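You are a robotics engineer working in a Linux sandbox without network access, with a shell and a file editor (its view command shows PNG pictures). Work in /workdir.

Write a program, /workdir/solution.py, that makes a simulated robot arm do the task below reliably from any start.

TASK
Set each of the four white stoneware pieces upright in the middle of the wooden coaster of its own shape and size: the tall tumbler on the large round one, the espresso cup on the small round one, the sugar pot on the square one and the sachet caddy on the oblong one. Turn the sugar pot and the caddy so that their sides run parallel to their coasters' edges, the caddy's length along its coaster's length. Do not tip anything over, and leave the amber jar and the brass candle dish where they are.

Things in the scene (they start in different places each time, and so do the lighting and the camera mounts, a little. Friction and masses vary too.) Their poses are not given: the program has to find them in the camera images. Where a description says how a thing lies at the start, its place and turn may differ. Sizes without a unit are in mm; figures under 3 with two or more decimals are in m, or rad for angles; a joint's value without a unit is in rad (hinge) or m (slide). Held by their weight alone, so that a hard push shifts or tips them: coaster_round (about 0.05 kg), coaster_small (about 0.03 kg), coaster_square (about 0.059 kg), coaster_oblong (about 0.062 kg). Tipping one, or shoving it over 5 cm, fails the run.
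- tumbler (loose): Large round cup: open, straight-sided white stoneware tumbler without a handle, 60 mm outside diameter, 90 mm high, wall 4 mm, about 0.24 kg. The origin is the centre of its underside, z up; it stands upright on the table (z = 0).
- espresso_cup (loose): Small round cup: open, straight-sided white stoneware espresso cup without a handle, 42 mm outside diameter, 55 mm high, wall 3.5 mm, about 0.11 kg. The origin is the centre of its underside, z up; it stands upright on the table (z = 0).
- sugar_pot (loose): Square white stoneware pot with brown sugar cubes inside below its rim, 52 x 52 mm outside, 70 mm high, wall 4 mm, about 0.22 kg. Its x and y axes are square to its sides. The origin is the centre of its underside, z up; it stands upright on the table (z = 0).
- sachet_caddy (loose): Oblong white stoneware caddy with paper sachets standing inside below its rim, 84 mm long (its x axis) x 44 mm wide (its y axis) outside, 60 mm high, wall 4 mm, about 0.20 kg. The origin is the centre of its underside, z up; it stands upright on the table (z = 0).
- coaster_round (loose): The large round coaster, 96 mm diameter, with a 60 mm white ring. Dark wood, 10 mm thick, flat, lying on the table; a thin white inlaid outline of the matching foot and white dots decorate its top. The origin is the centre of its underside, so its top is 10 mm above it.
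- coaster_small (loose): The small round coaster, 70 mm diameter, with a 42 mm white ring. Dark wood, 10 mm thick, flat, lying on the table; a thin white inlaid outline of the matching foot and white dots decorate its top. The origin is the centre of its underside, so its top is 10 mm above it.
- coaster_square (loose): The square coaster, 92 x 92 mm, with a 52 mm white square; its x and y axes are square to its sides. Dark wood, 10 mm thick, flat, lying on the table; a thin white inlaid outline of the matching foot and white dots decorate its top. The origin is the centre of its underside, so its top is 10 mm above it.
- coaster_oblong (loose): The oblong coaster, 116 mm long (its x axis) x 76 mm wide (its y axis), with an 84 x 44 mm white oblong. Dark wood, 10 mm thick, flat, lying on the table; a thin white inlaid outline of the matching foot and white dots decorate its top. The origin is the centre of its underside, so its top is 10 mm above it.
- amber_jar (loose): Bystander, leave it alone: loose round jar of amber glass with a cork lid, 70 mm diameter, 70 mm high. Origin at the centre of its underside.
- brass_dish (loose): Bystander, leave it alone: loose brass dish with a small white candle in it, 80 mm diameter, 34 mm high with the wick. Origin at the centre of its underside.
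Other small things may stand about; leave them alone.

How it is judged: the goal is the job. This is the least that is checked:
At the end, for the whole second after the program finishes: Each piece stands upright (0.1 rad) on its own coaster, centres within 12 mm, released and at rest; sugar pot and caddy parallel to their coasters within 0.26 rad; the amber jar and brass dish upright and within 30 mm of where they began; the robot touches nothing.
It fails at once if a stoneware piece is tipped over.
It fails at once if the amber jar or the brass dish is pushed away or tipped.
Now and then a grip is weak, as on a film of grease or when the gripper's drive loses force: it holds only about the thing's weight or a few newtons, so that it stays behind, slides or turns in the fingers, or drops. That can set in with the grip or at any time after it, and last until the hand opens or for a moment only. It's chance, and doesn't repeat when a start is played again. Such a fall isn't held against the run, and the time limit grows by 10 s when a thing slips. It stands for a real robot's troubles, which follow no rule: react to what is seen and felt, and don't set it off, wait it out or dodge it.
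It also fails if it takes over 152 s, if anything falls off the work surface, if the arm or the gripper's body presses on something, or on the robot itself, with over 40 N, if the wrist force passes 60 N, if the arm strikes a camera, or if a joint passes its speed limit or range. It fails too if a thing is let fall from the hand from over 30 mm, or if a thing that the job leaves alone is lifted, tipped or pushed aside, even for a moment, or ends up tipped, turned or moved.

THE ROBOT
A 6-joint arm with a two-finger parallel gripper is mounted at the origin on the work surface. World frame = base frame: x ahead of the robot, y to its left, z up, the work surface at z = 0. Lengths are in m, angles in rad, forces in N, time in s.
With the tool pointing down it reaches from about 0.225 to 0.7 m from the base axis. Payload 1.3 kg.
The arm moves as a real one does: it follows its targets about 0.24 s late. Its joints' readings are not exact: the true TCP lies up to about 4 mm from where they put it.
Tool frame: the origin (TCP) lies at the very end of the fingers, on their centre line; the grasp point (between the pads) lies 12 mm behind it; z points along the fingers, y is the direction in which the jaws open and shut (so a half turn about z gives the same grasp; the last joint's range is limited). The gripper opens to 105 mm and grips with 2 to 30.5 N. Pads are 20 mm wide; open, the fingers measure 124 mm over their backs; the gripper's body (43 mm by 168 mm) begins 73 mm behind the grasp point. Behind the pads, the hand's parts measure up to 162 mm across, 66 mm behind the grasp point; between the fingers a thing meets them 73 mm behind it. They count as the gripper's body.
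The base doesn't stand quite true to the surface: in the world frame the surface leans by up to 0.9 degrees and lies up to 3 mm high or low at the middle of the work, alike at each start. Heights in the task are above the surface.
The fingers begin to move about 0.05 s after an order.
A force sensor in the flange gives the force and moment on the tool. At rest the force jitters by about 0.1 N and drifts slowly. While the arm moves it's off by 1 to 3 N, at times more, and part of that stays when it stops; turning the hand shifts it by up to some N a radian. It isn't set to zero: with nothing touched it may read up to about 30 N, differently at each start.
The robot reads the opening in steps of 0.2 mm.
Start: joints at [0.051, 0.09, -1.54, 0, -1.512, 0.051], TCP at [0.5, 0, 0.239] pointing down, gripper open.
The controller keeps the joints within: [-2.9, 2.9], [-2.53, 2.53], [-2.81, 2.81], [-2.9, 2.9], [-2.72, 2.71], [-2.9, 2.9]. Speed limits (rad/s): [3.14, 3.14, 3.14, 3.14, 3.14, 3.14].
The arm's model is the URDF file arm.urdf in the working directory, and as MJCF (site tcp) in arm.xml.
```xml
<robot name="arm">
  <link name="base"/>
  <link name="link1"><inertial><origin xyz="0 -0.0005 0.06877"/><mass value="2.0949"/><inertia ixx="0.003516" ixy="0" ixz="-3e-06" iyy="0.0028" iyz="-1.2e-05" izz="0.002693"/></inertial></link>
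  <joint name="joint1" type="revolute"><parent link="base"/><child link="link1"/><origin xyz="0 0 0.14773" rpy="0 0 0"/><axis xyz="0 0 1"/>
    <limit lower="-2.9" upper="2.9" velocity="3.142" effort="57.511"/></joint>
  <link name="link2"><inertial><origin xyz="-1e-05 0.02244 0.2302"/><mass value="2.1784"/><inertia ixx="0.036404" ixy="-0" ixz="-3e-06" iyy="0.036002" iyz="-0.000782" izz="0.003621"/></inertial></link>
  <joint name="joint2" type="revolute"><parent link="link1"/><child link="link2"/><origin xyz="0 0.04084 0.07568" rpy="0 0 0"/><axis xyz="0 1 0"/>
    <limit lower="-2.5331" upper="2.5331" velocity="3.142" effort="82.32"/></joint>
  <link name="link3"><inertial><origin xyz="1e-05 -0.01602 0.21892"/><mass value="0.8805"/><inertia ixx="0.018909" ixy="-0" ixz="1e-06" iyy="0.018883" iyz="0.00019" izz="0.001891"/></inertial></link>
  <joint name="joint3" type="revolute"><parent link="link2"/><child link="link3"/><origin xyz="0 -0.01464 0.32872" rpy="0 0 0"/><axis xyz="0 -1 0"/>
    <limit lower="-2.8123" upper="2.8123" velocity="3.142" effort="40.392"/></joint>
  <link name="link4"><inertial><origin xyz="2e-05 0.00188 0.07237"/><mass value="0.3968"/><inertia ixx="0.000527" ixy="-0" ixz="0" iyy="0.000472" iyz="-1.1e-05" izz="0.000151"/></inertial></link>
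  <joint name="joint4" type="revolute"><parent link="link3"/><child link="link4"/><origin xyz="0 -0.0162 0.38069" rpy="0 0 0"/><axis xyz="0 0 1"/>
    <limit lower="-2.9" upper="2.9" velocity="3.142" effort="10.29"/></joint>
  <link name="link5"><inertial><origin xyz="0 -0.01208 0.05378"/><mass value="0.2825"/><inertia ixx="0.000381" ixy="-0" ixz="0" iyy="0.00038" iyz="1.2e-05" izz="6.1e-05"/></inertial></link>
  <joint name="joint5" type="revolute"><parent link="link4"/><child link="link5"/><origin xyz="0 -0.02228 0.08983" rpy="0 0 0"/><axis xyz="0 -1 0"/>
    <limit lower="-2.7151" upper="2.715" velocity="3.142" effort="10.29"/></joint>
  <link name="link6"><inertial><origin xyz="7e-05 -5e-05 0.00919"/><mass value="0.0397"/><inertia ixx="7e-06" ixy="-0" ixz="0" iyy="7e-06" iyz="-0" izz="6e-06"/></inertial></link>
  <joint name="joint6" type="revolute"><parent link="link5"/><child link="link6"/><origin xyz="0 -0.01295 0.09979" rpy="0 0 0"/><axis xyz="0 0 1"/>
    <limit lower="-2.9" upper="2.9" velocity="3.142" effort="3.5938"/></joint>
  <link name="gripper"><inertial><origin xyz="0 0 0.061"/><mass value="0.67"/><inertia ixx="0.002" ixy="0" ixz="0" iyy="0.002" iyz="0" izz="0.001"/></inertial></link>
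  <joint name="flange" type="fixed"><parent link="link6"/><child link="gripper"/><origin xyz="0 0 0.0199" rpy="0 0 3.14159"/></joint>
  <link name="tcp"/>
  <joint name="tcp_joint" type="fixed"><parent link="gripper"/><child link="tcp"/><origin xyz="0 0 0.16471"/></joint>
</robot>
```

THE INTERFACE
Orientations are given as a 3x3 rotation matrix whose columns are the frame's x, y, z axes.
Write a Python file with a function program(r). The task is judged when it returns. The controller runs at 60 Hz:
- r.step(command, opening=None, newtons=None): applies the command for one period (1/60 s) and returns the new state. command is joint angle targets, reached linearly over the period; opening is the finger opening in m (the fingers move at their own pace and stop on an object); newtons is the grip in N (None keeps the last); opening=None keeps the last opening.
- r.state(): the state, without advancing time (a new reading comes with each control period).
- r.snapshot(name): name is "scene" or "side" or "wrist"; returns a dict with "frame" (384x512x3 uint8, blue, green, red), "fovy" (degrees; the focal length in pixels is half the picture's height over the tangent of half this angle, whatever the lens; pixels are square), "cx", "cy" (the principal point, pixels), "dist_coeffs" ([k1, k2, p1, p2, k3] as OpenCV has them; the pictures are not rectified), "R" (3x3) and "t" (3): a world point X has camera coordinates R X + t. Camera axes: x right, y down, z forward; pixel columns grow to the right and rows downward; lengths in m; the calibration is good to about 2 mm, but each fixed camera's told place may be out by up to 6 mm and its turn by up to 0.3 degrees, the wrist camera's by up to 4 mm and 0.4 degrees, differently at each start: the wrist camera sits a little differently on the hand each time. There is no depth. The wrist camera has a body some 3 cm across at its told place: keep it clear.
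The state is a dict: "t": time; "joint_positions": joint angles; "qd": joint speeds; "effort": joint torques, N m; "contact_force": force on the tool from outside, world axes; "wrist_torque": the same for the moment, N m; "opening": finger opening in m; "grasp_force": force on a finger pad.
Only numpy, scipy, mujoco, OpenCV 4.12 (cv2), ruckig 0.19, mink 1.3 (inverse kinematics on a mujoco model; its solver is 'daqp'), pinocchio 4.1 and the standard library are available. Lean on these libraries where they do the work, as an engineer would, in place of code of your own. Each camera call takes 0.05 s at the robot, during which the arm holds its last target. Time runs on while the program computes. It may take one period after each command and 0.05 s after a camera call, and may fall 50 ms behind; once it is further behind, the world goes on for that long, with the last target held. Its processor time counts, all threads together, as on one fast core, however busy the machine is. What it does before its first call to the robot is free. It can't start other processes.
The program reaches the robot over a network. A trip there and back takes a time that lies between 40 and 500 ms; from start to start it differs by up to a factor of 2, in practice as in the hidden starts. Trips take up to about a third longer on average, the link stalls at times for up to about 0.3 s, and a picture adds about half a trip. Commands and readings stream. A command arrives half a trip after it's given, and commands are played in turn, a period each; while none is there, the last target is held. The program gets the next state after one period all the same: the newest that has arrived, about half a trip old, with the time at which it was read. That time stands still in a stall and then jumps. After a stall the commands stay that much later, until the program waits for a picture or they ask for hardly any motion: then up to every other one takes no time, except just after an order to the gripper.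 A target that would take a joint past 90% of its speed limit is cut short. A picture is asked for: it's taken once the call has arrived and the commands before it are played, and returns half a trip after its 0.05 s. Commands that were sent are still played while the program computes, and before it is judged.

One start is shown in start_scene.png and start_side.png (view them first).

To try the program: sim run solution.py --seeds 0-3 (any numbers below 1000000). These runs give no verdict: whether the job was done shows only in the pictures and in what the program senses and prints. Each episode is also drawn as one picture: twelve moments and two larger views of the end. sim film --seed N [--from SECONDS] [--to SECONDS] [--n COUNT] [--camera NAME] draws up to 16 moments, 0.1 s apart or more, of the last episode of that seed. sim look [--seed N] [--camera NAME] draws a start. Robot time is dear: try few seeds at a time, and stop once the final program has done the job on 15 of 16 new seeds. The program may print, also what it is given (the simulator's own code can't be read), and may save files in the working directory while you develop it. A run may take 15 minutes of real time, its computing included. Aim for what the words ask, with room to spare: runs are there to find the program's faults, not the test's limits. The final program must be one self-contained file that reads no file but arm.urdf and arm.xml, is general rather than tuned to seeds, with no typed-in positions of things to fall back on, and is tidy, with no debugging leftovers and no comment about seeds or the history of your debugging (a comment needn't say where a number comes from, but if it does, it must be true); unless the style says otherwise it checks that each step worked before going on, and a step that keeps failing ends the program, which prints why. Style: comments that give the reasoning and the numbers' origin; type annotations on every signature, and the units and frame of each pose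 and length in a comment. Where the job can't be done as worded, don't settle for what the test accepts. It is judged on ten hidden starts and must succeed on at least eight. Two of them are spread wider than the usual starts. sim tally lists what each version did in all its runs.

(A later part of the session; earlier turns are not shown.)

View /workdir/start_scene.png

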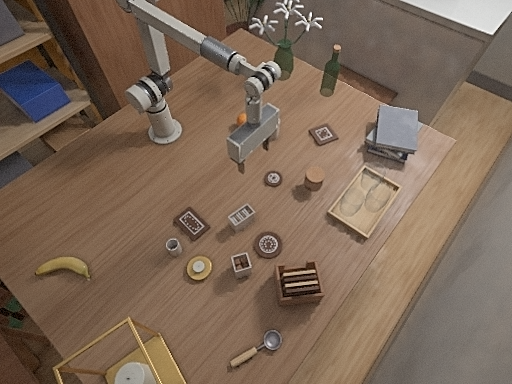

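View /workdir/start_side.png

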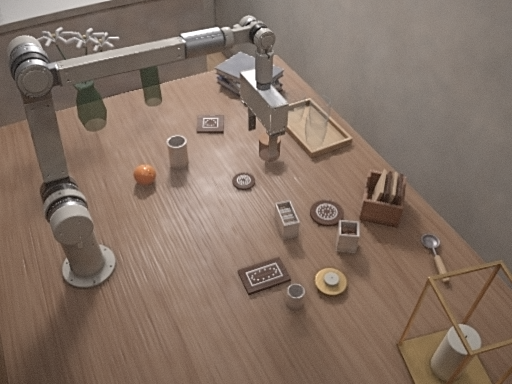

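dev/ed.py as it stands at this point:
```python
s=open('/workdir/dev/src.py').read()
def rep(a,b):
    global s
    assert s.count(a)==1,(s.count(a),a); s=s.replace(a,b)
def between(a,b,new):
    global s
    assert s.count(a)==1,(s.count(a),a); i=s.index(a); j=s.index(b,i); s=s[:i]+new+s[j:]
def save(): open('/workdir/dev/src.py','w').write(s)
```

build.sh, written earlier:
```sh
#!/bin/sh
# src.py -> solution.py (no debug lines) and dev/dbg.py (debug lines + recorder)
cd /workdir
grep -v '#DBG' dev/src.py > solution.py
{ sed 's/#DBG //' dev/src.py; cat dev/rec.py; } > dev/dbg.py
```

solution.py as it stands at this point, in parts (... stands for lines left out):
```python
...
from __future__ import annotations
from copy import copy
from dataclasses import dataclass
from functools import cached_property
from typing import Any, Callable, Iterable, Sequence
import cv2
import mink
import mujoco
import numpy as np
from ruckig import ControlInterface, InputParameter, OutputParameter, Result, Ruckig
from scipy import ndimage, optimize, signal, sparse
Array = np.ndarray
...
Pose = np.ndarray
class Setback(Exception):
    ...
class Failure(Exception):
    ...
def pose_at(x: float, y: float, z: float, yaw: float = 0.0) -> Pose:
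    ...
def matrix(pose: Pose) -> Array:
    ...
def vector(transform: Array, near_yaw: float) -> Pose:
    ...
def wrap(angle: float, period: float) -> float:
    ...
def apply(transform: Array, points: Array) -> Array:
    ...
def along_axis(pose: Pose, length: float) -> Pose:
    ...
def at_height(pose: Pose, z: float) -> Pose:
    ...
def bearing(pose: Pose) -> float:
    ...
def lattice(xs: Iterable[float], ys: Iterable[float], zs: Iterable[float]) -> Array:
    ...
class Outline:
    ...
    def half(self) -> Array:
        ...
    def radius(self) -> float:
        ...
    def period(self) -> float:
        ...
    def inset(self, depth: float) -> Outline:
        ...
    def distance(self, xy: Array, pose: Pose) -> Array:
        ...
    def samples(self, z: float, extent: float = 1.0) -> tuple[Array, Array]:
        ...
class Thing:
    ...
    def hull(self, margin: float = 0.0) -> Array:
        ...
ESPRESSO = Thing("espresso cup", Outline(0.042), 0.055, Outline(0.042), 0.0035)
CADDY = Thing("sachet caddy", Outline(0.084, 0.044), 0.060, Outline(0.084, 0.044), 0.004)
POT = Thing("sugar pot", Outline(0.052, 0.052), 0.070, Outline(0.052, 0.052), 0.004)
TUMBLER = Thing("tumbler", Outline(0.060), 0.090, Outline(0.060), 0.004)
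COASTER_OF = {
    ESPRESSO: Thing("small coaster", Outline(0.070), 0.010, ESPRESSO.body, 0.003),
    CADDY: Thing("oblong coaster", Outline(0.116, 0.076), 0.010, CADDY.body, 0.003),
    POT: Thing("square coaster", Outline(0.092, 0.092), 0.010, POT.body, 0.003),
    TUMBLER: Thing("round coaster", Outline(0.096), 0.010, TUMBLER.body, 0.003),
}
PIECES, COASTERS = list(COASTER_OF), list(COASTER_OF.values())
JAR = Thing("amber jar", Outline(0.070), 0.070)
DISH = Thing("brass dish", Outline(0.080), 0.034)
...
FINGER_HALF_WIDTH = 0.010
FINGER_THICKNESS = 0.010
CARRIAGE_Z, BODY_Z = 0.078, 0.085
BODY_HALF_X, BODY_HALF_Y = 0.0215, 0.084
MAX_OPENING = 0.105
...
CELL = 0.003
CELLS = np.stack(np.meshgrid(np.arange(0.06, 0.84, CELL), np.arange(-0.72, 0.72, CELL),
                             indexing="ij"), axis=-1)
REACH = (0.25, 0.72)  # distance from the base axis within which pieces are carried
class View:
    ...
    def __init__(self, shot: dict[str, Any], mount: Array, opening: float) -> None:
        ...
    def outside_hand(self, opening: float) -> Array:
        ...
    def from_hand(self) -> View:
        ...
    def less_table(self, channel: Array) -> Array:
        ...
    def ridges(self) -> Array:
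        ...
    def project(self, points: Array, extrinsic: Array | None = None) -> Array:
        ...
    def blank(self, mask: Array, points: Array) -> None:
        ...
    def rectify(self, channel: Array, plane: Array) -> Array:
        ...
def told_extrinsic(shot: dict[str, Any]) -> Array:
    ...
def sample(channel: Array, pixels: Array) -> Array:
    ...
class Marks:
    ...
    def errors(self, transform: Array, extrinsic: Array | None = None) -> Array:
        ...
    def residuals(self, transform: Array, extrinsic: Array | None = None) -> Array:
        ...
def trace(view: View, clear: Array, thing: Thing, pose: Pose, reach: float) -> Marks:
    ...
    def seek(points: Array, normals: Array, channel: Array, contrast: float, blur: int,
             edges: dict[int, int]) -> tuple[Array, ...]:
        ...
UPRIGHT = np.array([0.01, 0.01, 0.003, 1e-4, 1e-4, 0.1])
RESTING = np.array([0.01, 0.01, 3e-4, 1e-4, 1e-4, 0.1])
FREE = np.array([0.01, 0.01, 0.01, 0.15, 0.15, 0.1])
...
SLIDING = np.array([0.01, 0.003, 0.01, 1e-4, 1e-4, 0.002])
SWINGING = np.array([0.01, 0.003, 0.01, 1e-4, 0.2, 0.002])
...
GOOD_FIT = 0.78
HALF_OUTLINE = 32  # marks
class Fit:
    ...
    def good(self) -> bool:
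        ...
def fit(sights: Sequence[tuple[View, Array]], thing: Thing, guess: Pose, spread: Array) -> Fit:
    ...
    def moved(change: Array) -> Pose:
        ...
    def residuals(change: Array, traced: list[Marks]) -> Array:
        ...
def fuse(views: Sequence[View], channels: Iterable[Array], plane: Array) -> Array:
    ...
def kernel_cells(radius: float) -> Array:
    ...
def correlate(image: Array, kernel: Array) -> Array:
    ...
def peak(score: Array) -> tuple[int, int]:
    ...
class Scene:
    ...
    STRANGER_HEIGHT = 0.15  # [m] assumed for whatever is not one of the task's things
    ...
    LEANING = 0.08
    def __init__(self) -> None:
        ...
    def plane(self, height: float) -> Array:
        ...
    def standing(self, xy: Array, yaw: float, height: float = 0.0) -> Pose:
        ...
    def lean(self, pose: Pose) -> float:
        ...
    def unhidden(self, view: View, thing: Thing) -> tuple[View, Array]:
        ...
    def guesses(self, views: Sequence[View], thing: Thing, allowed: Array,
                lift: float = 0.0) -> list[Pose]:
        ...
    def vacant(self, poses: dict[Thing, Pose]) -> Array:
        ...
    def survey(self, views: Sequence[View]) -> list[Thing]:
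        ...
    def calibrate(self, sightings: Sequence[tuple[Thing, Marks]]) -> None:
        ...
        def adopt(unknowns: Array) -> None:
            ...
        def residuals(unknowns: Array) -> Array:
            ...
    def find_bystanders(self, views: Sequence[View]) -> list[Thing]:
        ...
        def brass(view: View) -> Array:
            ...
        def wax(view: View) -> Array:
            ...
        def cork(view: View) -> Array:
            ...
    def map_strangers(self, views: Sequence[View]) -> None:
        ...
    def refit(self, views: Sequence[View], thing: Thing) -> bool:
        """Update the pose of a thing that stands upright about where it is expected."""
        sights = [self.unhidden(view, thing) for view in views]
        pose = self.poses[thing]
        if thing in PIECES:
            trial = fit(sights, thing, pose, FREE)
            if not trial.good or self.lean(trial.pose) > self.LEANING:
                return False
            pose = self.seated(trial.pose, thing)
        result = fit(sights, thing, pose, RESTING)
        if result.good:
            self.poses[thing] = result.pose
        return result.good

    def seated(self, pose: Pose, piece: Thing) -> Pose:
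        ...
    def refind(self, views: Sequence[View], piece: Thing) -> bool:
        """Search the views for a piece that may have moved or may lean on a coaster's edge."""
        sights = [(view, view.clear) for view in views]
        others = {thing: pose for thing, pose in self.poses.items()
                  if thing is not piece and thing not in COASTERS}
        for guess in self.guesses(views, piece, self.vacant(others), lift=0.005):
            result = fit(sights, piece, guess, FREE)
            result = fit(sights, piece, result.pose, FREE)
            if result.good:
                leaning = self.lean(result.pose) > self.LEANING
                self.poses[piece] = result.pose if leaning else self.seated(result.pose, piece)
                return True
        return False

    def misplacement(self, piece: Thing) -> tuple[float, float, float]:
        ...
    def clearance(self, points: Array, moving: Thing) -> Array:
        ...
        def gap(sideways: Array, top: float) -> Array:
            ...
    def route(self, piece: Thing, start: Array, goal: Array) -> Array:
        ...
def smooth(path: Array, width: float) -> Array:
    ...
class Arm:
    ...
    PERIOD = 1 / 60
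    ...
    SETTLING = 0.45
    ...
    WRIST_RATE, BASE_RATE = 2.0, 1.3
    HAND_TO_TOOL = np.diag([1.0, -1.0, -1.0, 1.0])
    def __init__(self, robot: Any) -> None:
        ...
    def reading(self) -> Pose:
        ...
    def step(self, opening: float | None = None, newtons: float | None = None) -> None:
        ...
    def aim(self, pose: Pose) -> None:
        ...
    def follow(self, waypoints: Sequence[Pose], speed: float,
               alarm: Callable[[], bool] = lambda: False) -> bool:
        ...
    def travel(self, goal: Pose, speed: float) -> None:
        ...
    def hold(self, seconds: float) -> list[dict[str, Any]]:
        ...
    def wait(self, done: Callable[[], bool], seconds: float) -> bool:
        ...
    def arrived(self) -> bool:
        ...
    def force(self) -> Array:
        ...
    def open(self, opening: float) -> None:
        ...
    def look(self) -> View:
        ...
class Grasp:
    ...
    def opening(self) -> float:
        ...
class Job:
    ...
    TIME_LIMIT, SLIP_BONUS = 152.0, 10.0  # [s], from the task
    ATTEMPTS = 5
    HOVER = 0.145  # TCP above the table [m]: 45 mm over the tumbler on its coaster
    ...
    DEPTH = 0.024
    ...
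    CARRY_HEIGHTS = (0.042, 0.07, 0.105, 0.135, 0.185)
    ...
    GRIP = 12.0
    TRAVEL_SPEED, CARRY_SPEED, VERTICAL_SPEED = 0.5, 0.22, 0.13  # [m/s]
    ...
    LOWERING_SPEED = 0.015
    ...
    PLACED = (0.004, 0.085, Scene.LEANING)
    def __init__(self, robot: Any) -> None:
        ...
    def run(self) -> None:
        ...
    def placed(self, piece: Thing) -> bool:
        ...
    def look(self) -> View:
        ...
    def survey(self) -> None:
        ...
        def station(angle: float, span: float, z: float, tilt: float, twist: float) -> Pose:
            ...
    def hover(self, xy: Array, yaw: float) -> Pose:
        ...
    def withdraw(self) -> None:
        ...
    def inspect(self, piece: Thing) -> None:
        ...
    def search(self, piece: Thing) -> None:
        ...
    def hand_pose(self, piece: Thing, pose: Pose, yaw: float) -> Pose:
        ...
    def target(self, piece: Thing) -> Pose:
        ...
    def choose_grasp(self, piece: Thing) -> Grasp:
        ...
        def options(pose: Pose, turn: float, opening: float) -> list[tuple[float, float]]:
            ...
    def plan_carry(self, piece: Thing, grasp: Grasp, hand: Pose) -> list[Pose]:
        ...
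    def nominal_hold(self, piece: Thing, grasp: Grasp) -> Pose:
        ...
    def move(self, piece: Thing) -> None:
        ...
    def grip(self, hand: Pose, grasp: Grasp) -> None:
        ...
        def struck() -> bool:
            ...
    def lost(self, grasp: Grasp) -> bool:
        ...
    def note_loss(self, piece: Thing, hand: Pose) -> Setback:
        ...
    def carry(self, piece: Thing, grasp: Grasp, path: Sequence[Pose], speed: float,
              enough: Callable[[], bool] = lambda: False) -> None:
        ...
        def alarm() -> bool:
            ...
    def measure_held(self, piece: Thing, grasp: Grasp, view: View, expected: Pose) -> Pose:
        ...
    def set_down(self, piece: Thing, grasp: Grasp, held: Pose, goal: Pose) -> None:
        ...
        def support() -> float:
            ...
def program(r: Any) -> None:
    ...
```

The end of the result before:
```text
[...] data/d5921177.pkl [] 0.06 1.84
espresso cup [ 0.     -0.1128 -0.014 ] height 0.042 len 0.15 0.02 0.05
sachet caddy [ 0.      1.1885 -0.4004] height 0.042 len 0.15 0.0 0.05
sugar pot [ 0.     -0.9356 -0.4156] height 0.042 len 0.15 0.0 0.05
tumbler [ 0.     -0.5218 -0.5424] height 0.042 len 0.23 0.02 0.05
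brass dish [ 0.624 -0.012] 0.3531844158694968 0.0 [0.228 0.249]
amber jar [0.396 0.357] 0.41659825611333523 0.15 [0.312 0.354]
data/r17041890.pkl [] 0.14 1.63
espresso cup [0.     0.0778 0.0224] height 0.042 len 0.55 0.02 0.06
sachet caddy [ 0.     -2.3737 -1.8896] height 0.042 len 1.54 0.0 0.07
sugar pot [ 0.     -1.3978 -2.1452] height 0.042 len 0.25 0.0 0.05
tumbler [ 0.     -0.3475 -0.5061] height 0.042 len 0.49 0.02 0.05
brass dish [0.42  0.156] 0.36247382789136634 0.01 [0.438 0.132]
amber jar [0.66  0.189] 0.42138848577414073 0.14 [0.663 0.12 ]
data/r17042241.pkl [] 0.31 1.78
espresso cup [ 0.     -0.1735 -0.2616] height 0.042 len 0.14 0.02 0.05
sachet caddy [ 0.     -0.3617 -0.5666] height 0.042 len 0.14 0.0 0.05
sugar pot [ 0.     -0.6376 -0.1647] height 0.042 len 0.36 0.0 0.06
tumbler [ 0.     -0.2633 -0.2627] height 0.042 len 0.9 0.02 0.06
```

```bash
cd /workdir; python - <<'E'
import sys; sys.path.insert(0,'dev')
from ed import *
rep('''            if result.good:
                leaning''','''            # A coaster's inlay fits too, but only with the piece sunk into the table.
            lift = result.pose[2] - self.standing(result.pose[:2], 0.0)[2]
            #DBG print("refind", piece.name, round(result.quality, 2), result.count, np.round(result.pose, 3), round(lift, 4))
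            if result.good and -0.008 < lift < 0.02:
                leaning''')
rep('''                return False
            pose = self.seated''','''                #DBG print("refit fails", thing.name, round(trial.quality, 2), trial.count, np.round(trial.pose - pose, 3))
                return False
            pose = self.seated''')
rep('''        if result.good:
            self.poses[thing] = result.pose
''','''        #DBG print("  refit", thing.name, round(result.quality, 2), result.count, np.round((result.pose - self.poses[thing])[[0, 1, 2, 5]] * 1000, 1))
        if result.good:
            self.poses[thing] = result.pose
''')
save()
E
sh dev/build.sh; time sim run dev/dbg.py --seeds 1-4
```

```text
seed 1: ran (101.82 s, 1.03 s of it while the program computed)
  peaks (forces smoothed over 0.04 s; joint_speed as a share of its limit): {'wrist_N': 4.88, 'joint_speed': 0.63}
  printed:
    data/r17669468.pkl
    brass dish [ 0.624 -0.012] 0.3539633121101958 0.0 [0.228 0.249]
    amber jar [0.396 0.357] 0.4176325236125635 0.15 [0.312 0.354]
      refit espresso cup 0.98 64 [-1.5  0.1  0.  -0. ]
    held espresso cup 0.94 60 [-0.2  0.8  0.6] swung 0.93 0.01 force 12.0
    held espresso cup 0.81 61 [-0.1  0.6  0.8] swung 0.8 0.003 force 12.0
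      refit small coaster 0.97 61 [-0.8 -0.8  0.  -0. ]
      support 0.22 1.0 27.325
      support 4.2 -0.2 28.2167
      refit espresso cup 0.97 64 [ 1.   0.4  0.1 -0.2]
      refit small coaster 0.98 44 [0.1 0.3 0.  0. ]
    30.4 s: the espresso cup stands 1.0 mm and 0.000 rad from its place
    refit fails sachet caddy 0.88 64 [ 0.006  0.002 -0.004  0.052 -0.127 -0.006]
    32.9 s: the sachet caddy is not where it was last seen
    refind sachet caddy 0.9 128 [ 0.708 -0.109  0.006 -0.071 -0.109  0.761] 0.0017
    held sachet caddy 0.88 42 [ 0.7  2.1 -4.5] swung 0.77 -0.039 force 11.6
    held sachet caddy 0.72 43 [ 1.   2.2 -4.1] swung 0.64 -0.04 force 11.6
      refit oblong coaster 0.94 45 [-1.7 -2.6  0.  -2.7]
      support 0.37 1.0 51.8417
      support 0.83 -0.2 52.6167
      support 3.24 -1.4 53.5167
      refit sachet caddy 0.9 64 [-4.5  2.   0.2  3.8]
      refit oblong coaster 0.89 50 [-0.   0.8 -0.   1.3]
    55.6 s: the sachet caddy stands 4.7 mm and 0.002 rad from its place
      refit sugar pot 0.97 64 [-0.3 -0.4  0.2 -2.3]
    held sugar pot 0.85 56 [0.5 0.7 1.9] swung 0.85 0.007 force 12.0
    held sugar pot 0.92 56 [0.9 0.  2.6] swung 0.92 -0.012 force 12.0
      refit square coaster 0.94 51 [-2.2  0.1  0.   4.6]
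      support 4.07 1.0 68.1167
      refit sugar pot 0.95 64 [2.4 0.4 0.3 4.7]
      refit square coaster 0.79 47 [0.2 0.1 0.  1.9]
    70.3 s: the sugar pot stands 2.1 mm and 0.003 rad from its place
      refit tumbler 0.96 64 [-0.9 -1.1 -0.   0.9]
    held tumbler 0.85 59 [-0.6  1.  -0.1] swung 0.86 0.004 force 12.0
    held tumbler 0.78 58 [-0.5  1.2  0. ] swung 0.77 0.008 force 12.0
      refit round coaster 0.98 57 [-0.2  0.   0.   0. ]
      support 1.19 1.0 83.8417
      support 5.48 -0.2 84.55
      refit tumbler 0.93 64 [ 0.3 -0.2  0.2 -0.5]
      refit round coaster 0.96 41 [-0.  -0.1  0.   0.2]
    86.7 s: the tumbler stands 0.4 mm and 0.000 rad from its place
      refit sachet caddy 0.89 64 [ 0.  -0.1 -0.   2.4]
    held sachet caddy 0.82 40 [1.8 0.4 2.2] swung 0.81 -0.083 force 12.0
    held sachet caddy 0.85 40 [1.8 0.4 1.9] swung 0.79 -0.099 force 12.0
      refit oblong coaster 0.94 45 [-0.2 -0.7 -0.  -0.9]
      support 3.56 1.0 98.1583
      refit sachet caddy 0.89 64 [ 1.3  1.9  0.3 -1.7]
      refit oblong coaster 0.92 49 [  0.9   0.3   0.  -12.2]
    100.3 s: the sachet caddy stands 1.6 mm and 0.011 rad from its place
    All four pieces stand on their coasters.
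seed 2: ran (100.15 s, 0.97 s of it while the program computed)
  peaks (forces smoothed over 0.04 s; joint_speed as a share of its limit): {'wrist_N': 6.7, 'joint_speed': 0.63}
  printed:
    data/r17669522.pkl
    brass dish [ 0.633 -0.312] 0.3498516747019858 0.01 [0.225 0.258]
    amber jar [ 0.642 -0.186] 0.46133125273600173 0.22 [0.195 0.597]
      refit espresso cup 0.97 64 [-2.2 -1.1 -0.  -0.1]
    held espresso cup 0.85 62 [-1.2  0.7 -1. ] swung 0.84 0.004 force 12.0
    held espresso cup 0.85 62 [-0.8  0.9 -0.3] swung 0.84 0.001 force 12.0
      refit small coaster 0.96 57 [-1.8 -0.7 -0.  -0.4]
      support 0.24 1.0 27.0333
      support 0.54 -0.2 27.9167
      support 4.84 -1.4 28.7833
      refit espresso cup 0.96 64 [ 1.9  0.3  0.  -3.8]
      refit small coaster 0.96 45 [ 0.1 -0.5 -0.   0. ]
    31.3 s: the espresso cup stands 2.0 mm and 0.000 rad from its place
      refit sachet caddy 0.94 64 [-1.8  0.   0.3 -3.8]
    held sachet caddy 0.91 40 [0.9 0.4 1.7] swung 0.91 -0.001 force 12.0
    held sachet caddy 0.93 41 [0.5 0.4 2.3] swung 0.85 -0.086 force 12.0
      refit oblong coaster 0.9 44 [-0.5  0.2  0.  -4.4]
      support 4.63 1.0 43.7083
      refit sachet caddy 0.93 64 [ 0.7 -0.   0.4 -1. ]
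      refit oblong coaster 0.97 48 [ 0.8 -0.2  0.  -3.4]
    46.3 s: the sachet caddy stands 0.2 mm and 0.002 rad from its place
      refit sugar pot 0.98 64 [-0.9 -1.1  0.1 -1.2]
    53.2 s: the sugar pot slipped out of the fingers
    refind sugar pot 0.98 128 [ 0.528  0.265  0.008  0.012 -0.009  0.462] 0.0012
      refit round coaster 0.96 128 [-0.5 -0.6  0.2  1.3]
      refit sugar pot 0.98 64 [-0.6 -0.3  0.1  0.8]
    63.3 s: the sugar pot slipped out of the fingers
    refind sugar pot 0.97 128 [ 0.528  0.265  0.008  0.01  -0.01   0.465] 0.0012
      refit round coaster 0.97 128 [ 0.  -0.1  0.2 -0.1]
      refit sugar pot 0.98 64 [-0.6 -0.3  0.1  0.4]
    held sugar pot 0.86 57 [-0.2  0.8  1.2] swung 0.86 -0.003 force 12.0
    held sugar pot 0.83 57 [0.  0.8 1.5] swung 0.83 0.016 force 12.0
      refit square coaster 0.98 48 [-0.7 -0.2  0.   2.9]
      support 3.34 1.0 79.0833
      refit sugar pot 0.96 64 [ 0.6  0.1  0.2 -3. ]
      refit square coaster 0.96 49 [ 0.3  0.3  0.  -5. ]
    81.5 s: the sugar pot stands 0.4 mm and 0.002 rad from its place
      refit tumbler 0.96 64 [-0.4 -0.1  0.1 -0.5]
    held tumbler 0.86 59 [-0.4  1.2  0.4] swung 0.84 -0.002 force 12.0
    held tumbler 0.8 60 [-0.7  1.3  0.1] swung 0.78 -0.018 force 12.0
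      refit round coaster 0.97 57 [-0.7 -1.4 -0.  -0. ]
      support 0.08 1.0 94.075
      support 0.3 -0.2 95.1
      support 3.25 -1.4 96.3
      refit tumbler 0.96 64 [ 0.9 -0.3 -0.4 -0. ]
      refit round coaster 0.97 40 [-0.3  0.1 -0.   0. ]
    98.6 s: the tumbler stands 1.3 mm and 0.000 rad from its place
    All four pieces stand on their coasters.
seed 3: ran (77.61 s, 0.96 s of it while the program computed)
  peaks (forces smoothed over 0.04 s; joint_speed as a share of its limit): {'wrist_N': 6.58, 'joint_speed': 0.64}
  printed:
    data/r17669468.pkl
    brass dish [0.669 0.015] 0.39905234485714763 0.01 [ 0.651 -0.009]
    amber jar [ 0.42  -0.006] 0.45801107549238546 0.13 [0.189 0.579]
      refit espresso cup 0.97 64 [-1.5 -1.2 -0.   0.1]
    held espresso cup 0.94 61 [-0.4  0.9  0.3] swung 0.94 0.014 force 12.0
    held espresso cup 0.89 61 [-0.6  1.  -0.5] swung 0.87 0.005 force 12.0
      refit small coaster 0.96 62 [-3.   0.2 -0.   0.9]
      support 0.29 1.0 27.0083
      support 1.11 -0.2 27.8333
      support 4.59 -1.4 28.5083
      refit espresso cup 0.98 64 [ 1.9 -0.2  0.1  3.5]
      refit small coaster 0.96 44 [ 1.1 -1.  -0.   0.1]
    30.7 s: the espresso cup stands 1.1 mm and 0.000 rad from its place
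      refit sachet caddy 0.89 64 [-0.4 -1.1  0.2 -2.6]
    held sachet caddy 0.74 40 [0.8 1.  1. ] swung 0.74 -0.001 force 12.0
    held sachet caddy 0.77 40 [1.1 1.  0.8] swung 0.76 -0.062 force 12.0
      refit oblong coaster 0.99 27 [-1.8 -1.2  0.  -0.3]
      support 0.39 1.0 43.4833
      support 2.71 -0.2 44.3583
      refit sachet caddy 0.96 64 [0.3 0.3 0.3 4.7]
      refit oblong coaster 0.98 48 [0.6 0.5 0.  2.6]
    46.7 s: the sachet caddy stands 0.3 mm and 0.002 rad from its place
      refit sugar pot 0.95 64 [-0.6  0.6  0.3  0.2]
    held sugar pot 0.76 56 [0.7 1.3 2.8] swung 0.74 -0.007 force 12.0
    held sugar pot 0.84 55 [0.2 1.3 2.6] swung 0.87 0.018 force 12.0
      refit square coaster 0.97 49 [-0.8  0.3  0.  -8.3]
      support 3.98 1.0 59.3
      refit sugar pot 0.97 64 [ 0.3 -0.4  0.2  3.7]
      refit square coaster 0.95 49 [ 0.8 -0.2  0.  -4.2]
    61.6 s: the sugar pot stands 0.5 mm and 0.008 rad from its place
      refit tumbler 0.97 64 [-1.   0.1 -0.  -0.1]
    held tumbler 0.82 58 [-0.4  1.4  0.6] swung 0.82 -0.003 force 12.0
    held tumbler 0.84 58 [-0.6  1.4  0.2] swung 0.8 -0.044 force 12.0
      refit round coaster 0.97 54 [-0.3  0.  -0.  -0. ]
      support 0.5 1.0 73.1
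      support 2.9 -0.2 74.0167
      refit tumbler 0.93 64 [ 0.8 -0.1  0.1  0.1]
      refit round coaster 0.97 40 [-0.2  0.2  0.  -0. ]
    76.1 s: the tumbler stands 1.0 mm and 0.000 rad from its place
    All four pieces stand on their coasters.
seed 4: ran (82.28 s, 0.97 s of it while the program computed)
  peaks (forces smoothed over 0.04 s; joint_speed as a share of its limit): {'wrist_N': 6.19, 'joint_speed': 0.64}
  printed:
    data/r17669524.pkl
    brass dish [ 0.645 -0.039] 0.385235745523805 0.0 [ 0.645 -0.009]
    amber jar [ 0.513 -0.009] 0.37705795897355493 0.11 [0.747 0.039]
      refit espresso cup 0.97 64 [-1.7 -0.8 -0.1  1.6]
    held espresso cup 0.95 60 [-0.3  0.8 -0.4] swung 0.95 0.013 force 12.0
    held espresso cup 0.88 62 [-0.3  0.6 -0.7] swung 0.88 0.006 force 12.0
      refit small coaster 0.97 61 [-3.   0.1 -0.   2.5]
      support 0.44 1.0 27.2833
      support 1.13 -0.2 28.1333
      support 3.93 -1.4 28.8083
      refit espresso cup 0.97 64 [ 1.6 -0.2  0.1 -0.2]
      refit small coaster 0.96 45 [ 1.1 -0.9 -0.   0.3]
    31.0 s: the espresso cup stands 0.9 mm and 0.000 rad from its place
      refit sachet caddy 0.97 64 [-1.  -0.7  0.2 -0. ]
    held sachet caddy 0.91 39 [0.4 0.6 1.4] swung 0.9 0.004 force 12.0
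    held sachet caddy 0.96 38 [0.3 0.4 1.2] swung 0.96 0.013 force 12.0
      refit oblong coaster 0.94 45 [-0.8 -2.6 -0.  -1.7]
      support 1.08 1.0 45.8083
      support 4.99 -0.2 46.475
      refit sachet caddy 0.91 64 [1.2 1.5 0.3 0.6]
      refit oblong coaster 0.94 48 [ 0.4  0.1  0.  -9.3]
    48.6 s: the sachet caddy stands 1.6 mm and 0.010 rad from its place
      refit sugar pot 0.93 64 [-0.7  1.   0.3 -0. ]
    held sugar pot 0.89 57 [0.2 0.9 2.5] swung 0.9 0.003 force 12.0
    held sugar pot 0.92 56 [0.3 0.6 3. ] swung 0.92 0.006 force 12.0
      refit square coaster 0.96 51 [-0.5 -1.4  0.  -0.4]
      support 2.57 1.0 63.5583
      refit sugar pot 0.95 64 [0.7 0.5 0.2 8.3]
      refit square coaster 0.94 50 [ 0.2  0.6  0.  -5.7]
    65.7 s: the sugar pot stands 0.4 mm and 0.014 rad from its place
      refit tumbler 0.97 64 [ 0.2 -0.2  0.1 -0. ]
    held tumbler 0.83 59 [0.5 1.2 0.9] swung 0.81 0.008 force 12.0
    held tumbler 0.82 59 [0.8 1.1 1.3] swung 0.78 -0.015 force 12.0
      refit round coaster 0.98 55 [-0.5 -0.1  0.  -0. ]
      support 1.93 1.0 78.7333
      refit tumbler 0.97 64 [ 0.1  0.6  0.1 -0. ]
      refit round coaster 0.97 41 [ 0.  -0.1  0.   0. ]
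    80.8 s: the tumbler stands 0.6 mm and 0.000 rad from its place
    All four pieces stand on their coasters.
seed 1 drawn, picture: /workdir/pics/film_15_1.png
seed 2 drawn, picture: /workdir/pics/film_15_2.png
seed 3 drawn, picture: /workdir/pics/film_15_3.png
seed 4 drawn, picture: /workdir/pics/film_15_4.png
4 run

real	2m21.689s
user	0m0.027s
sys	0m0.012s
```

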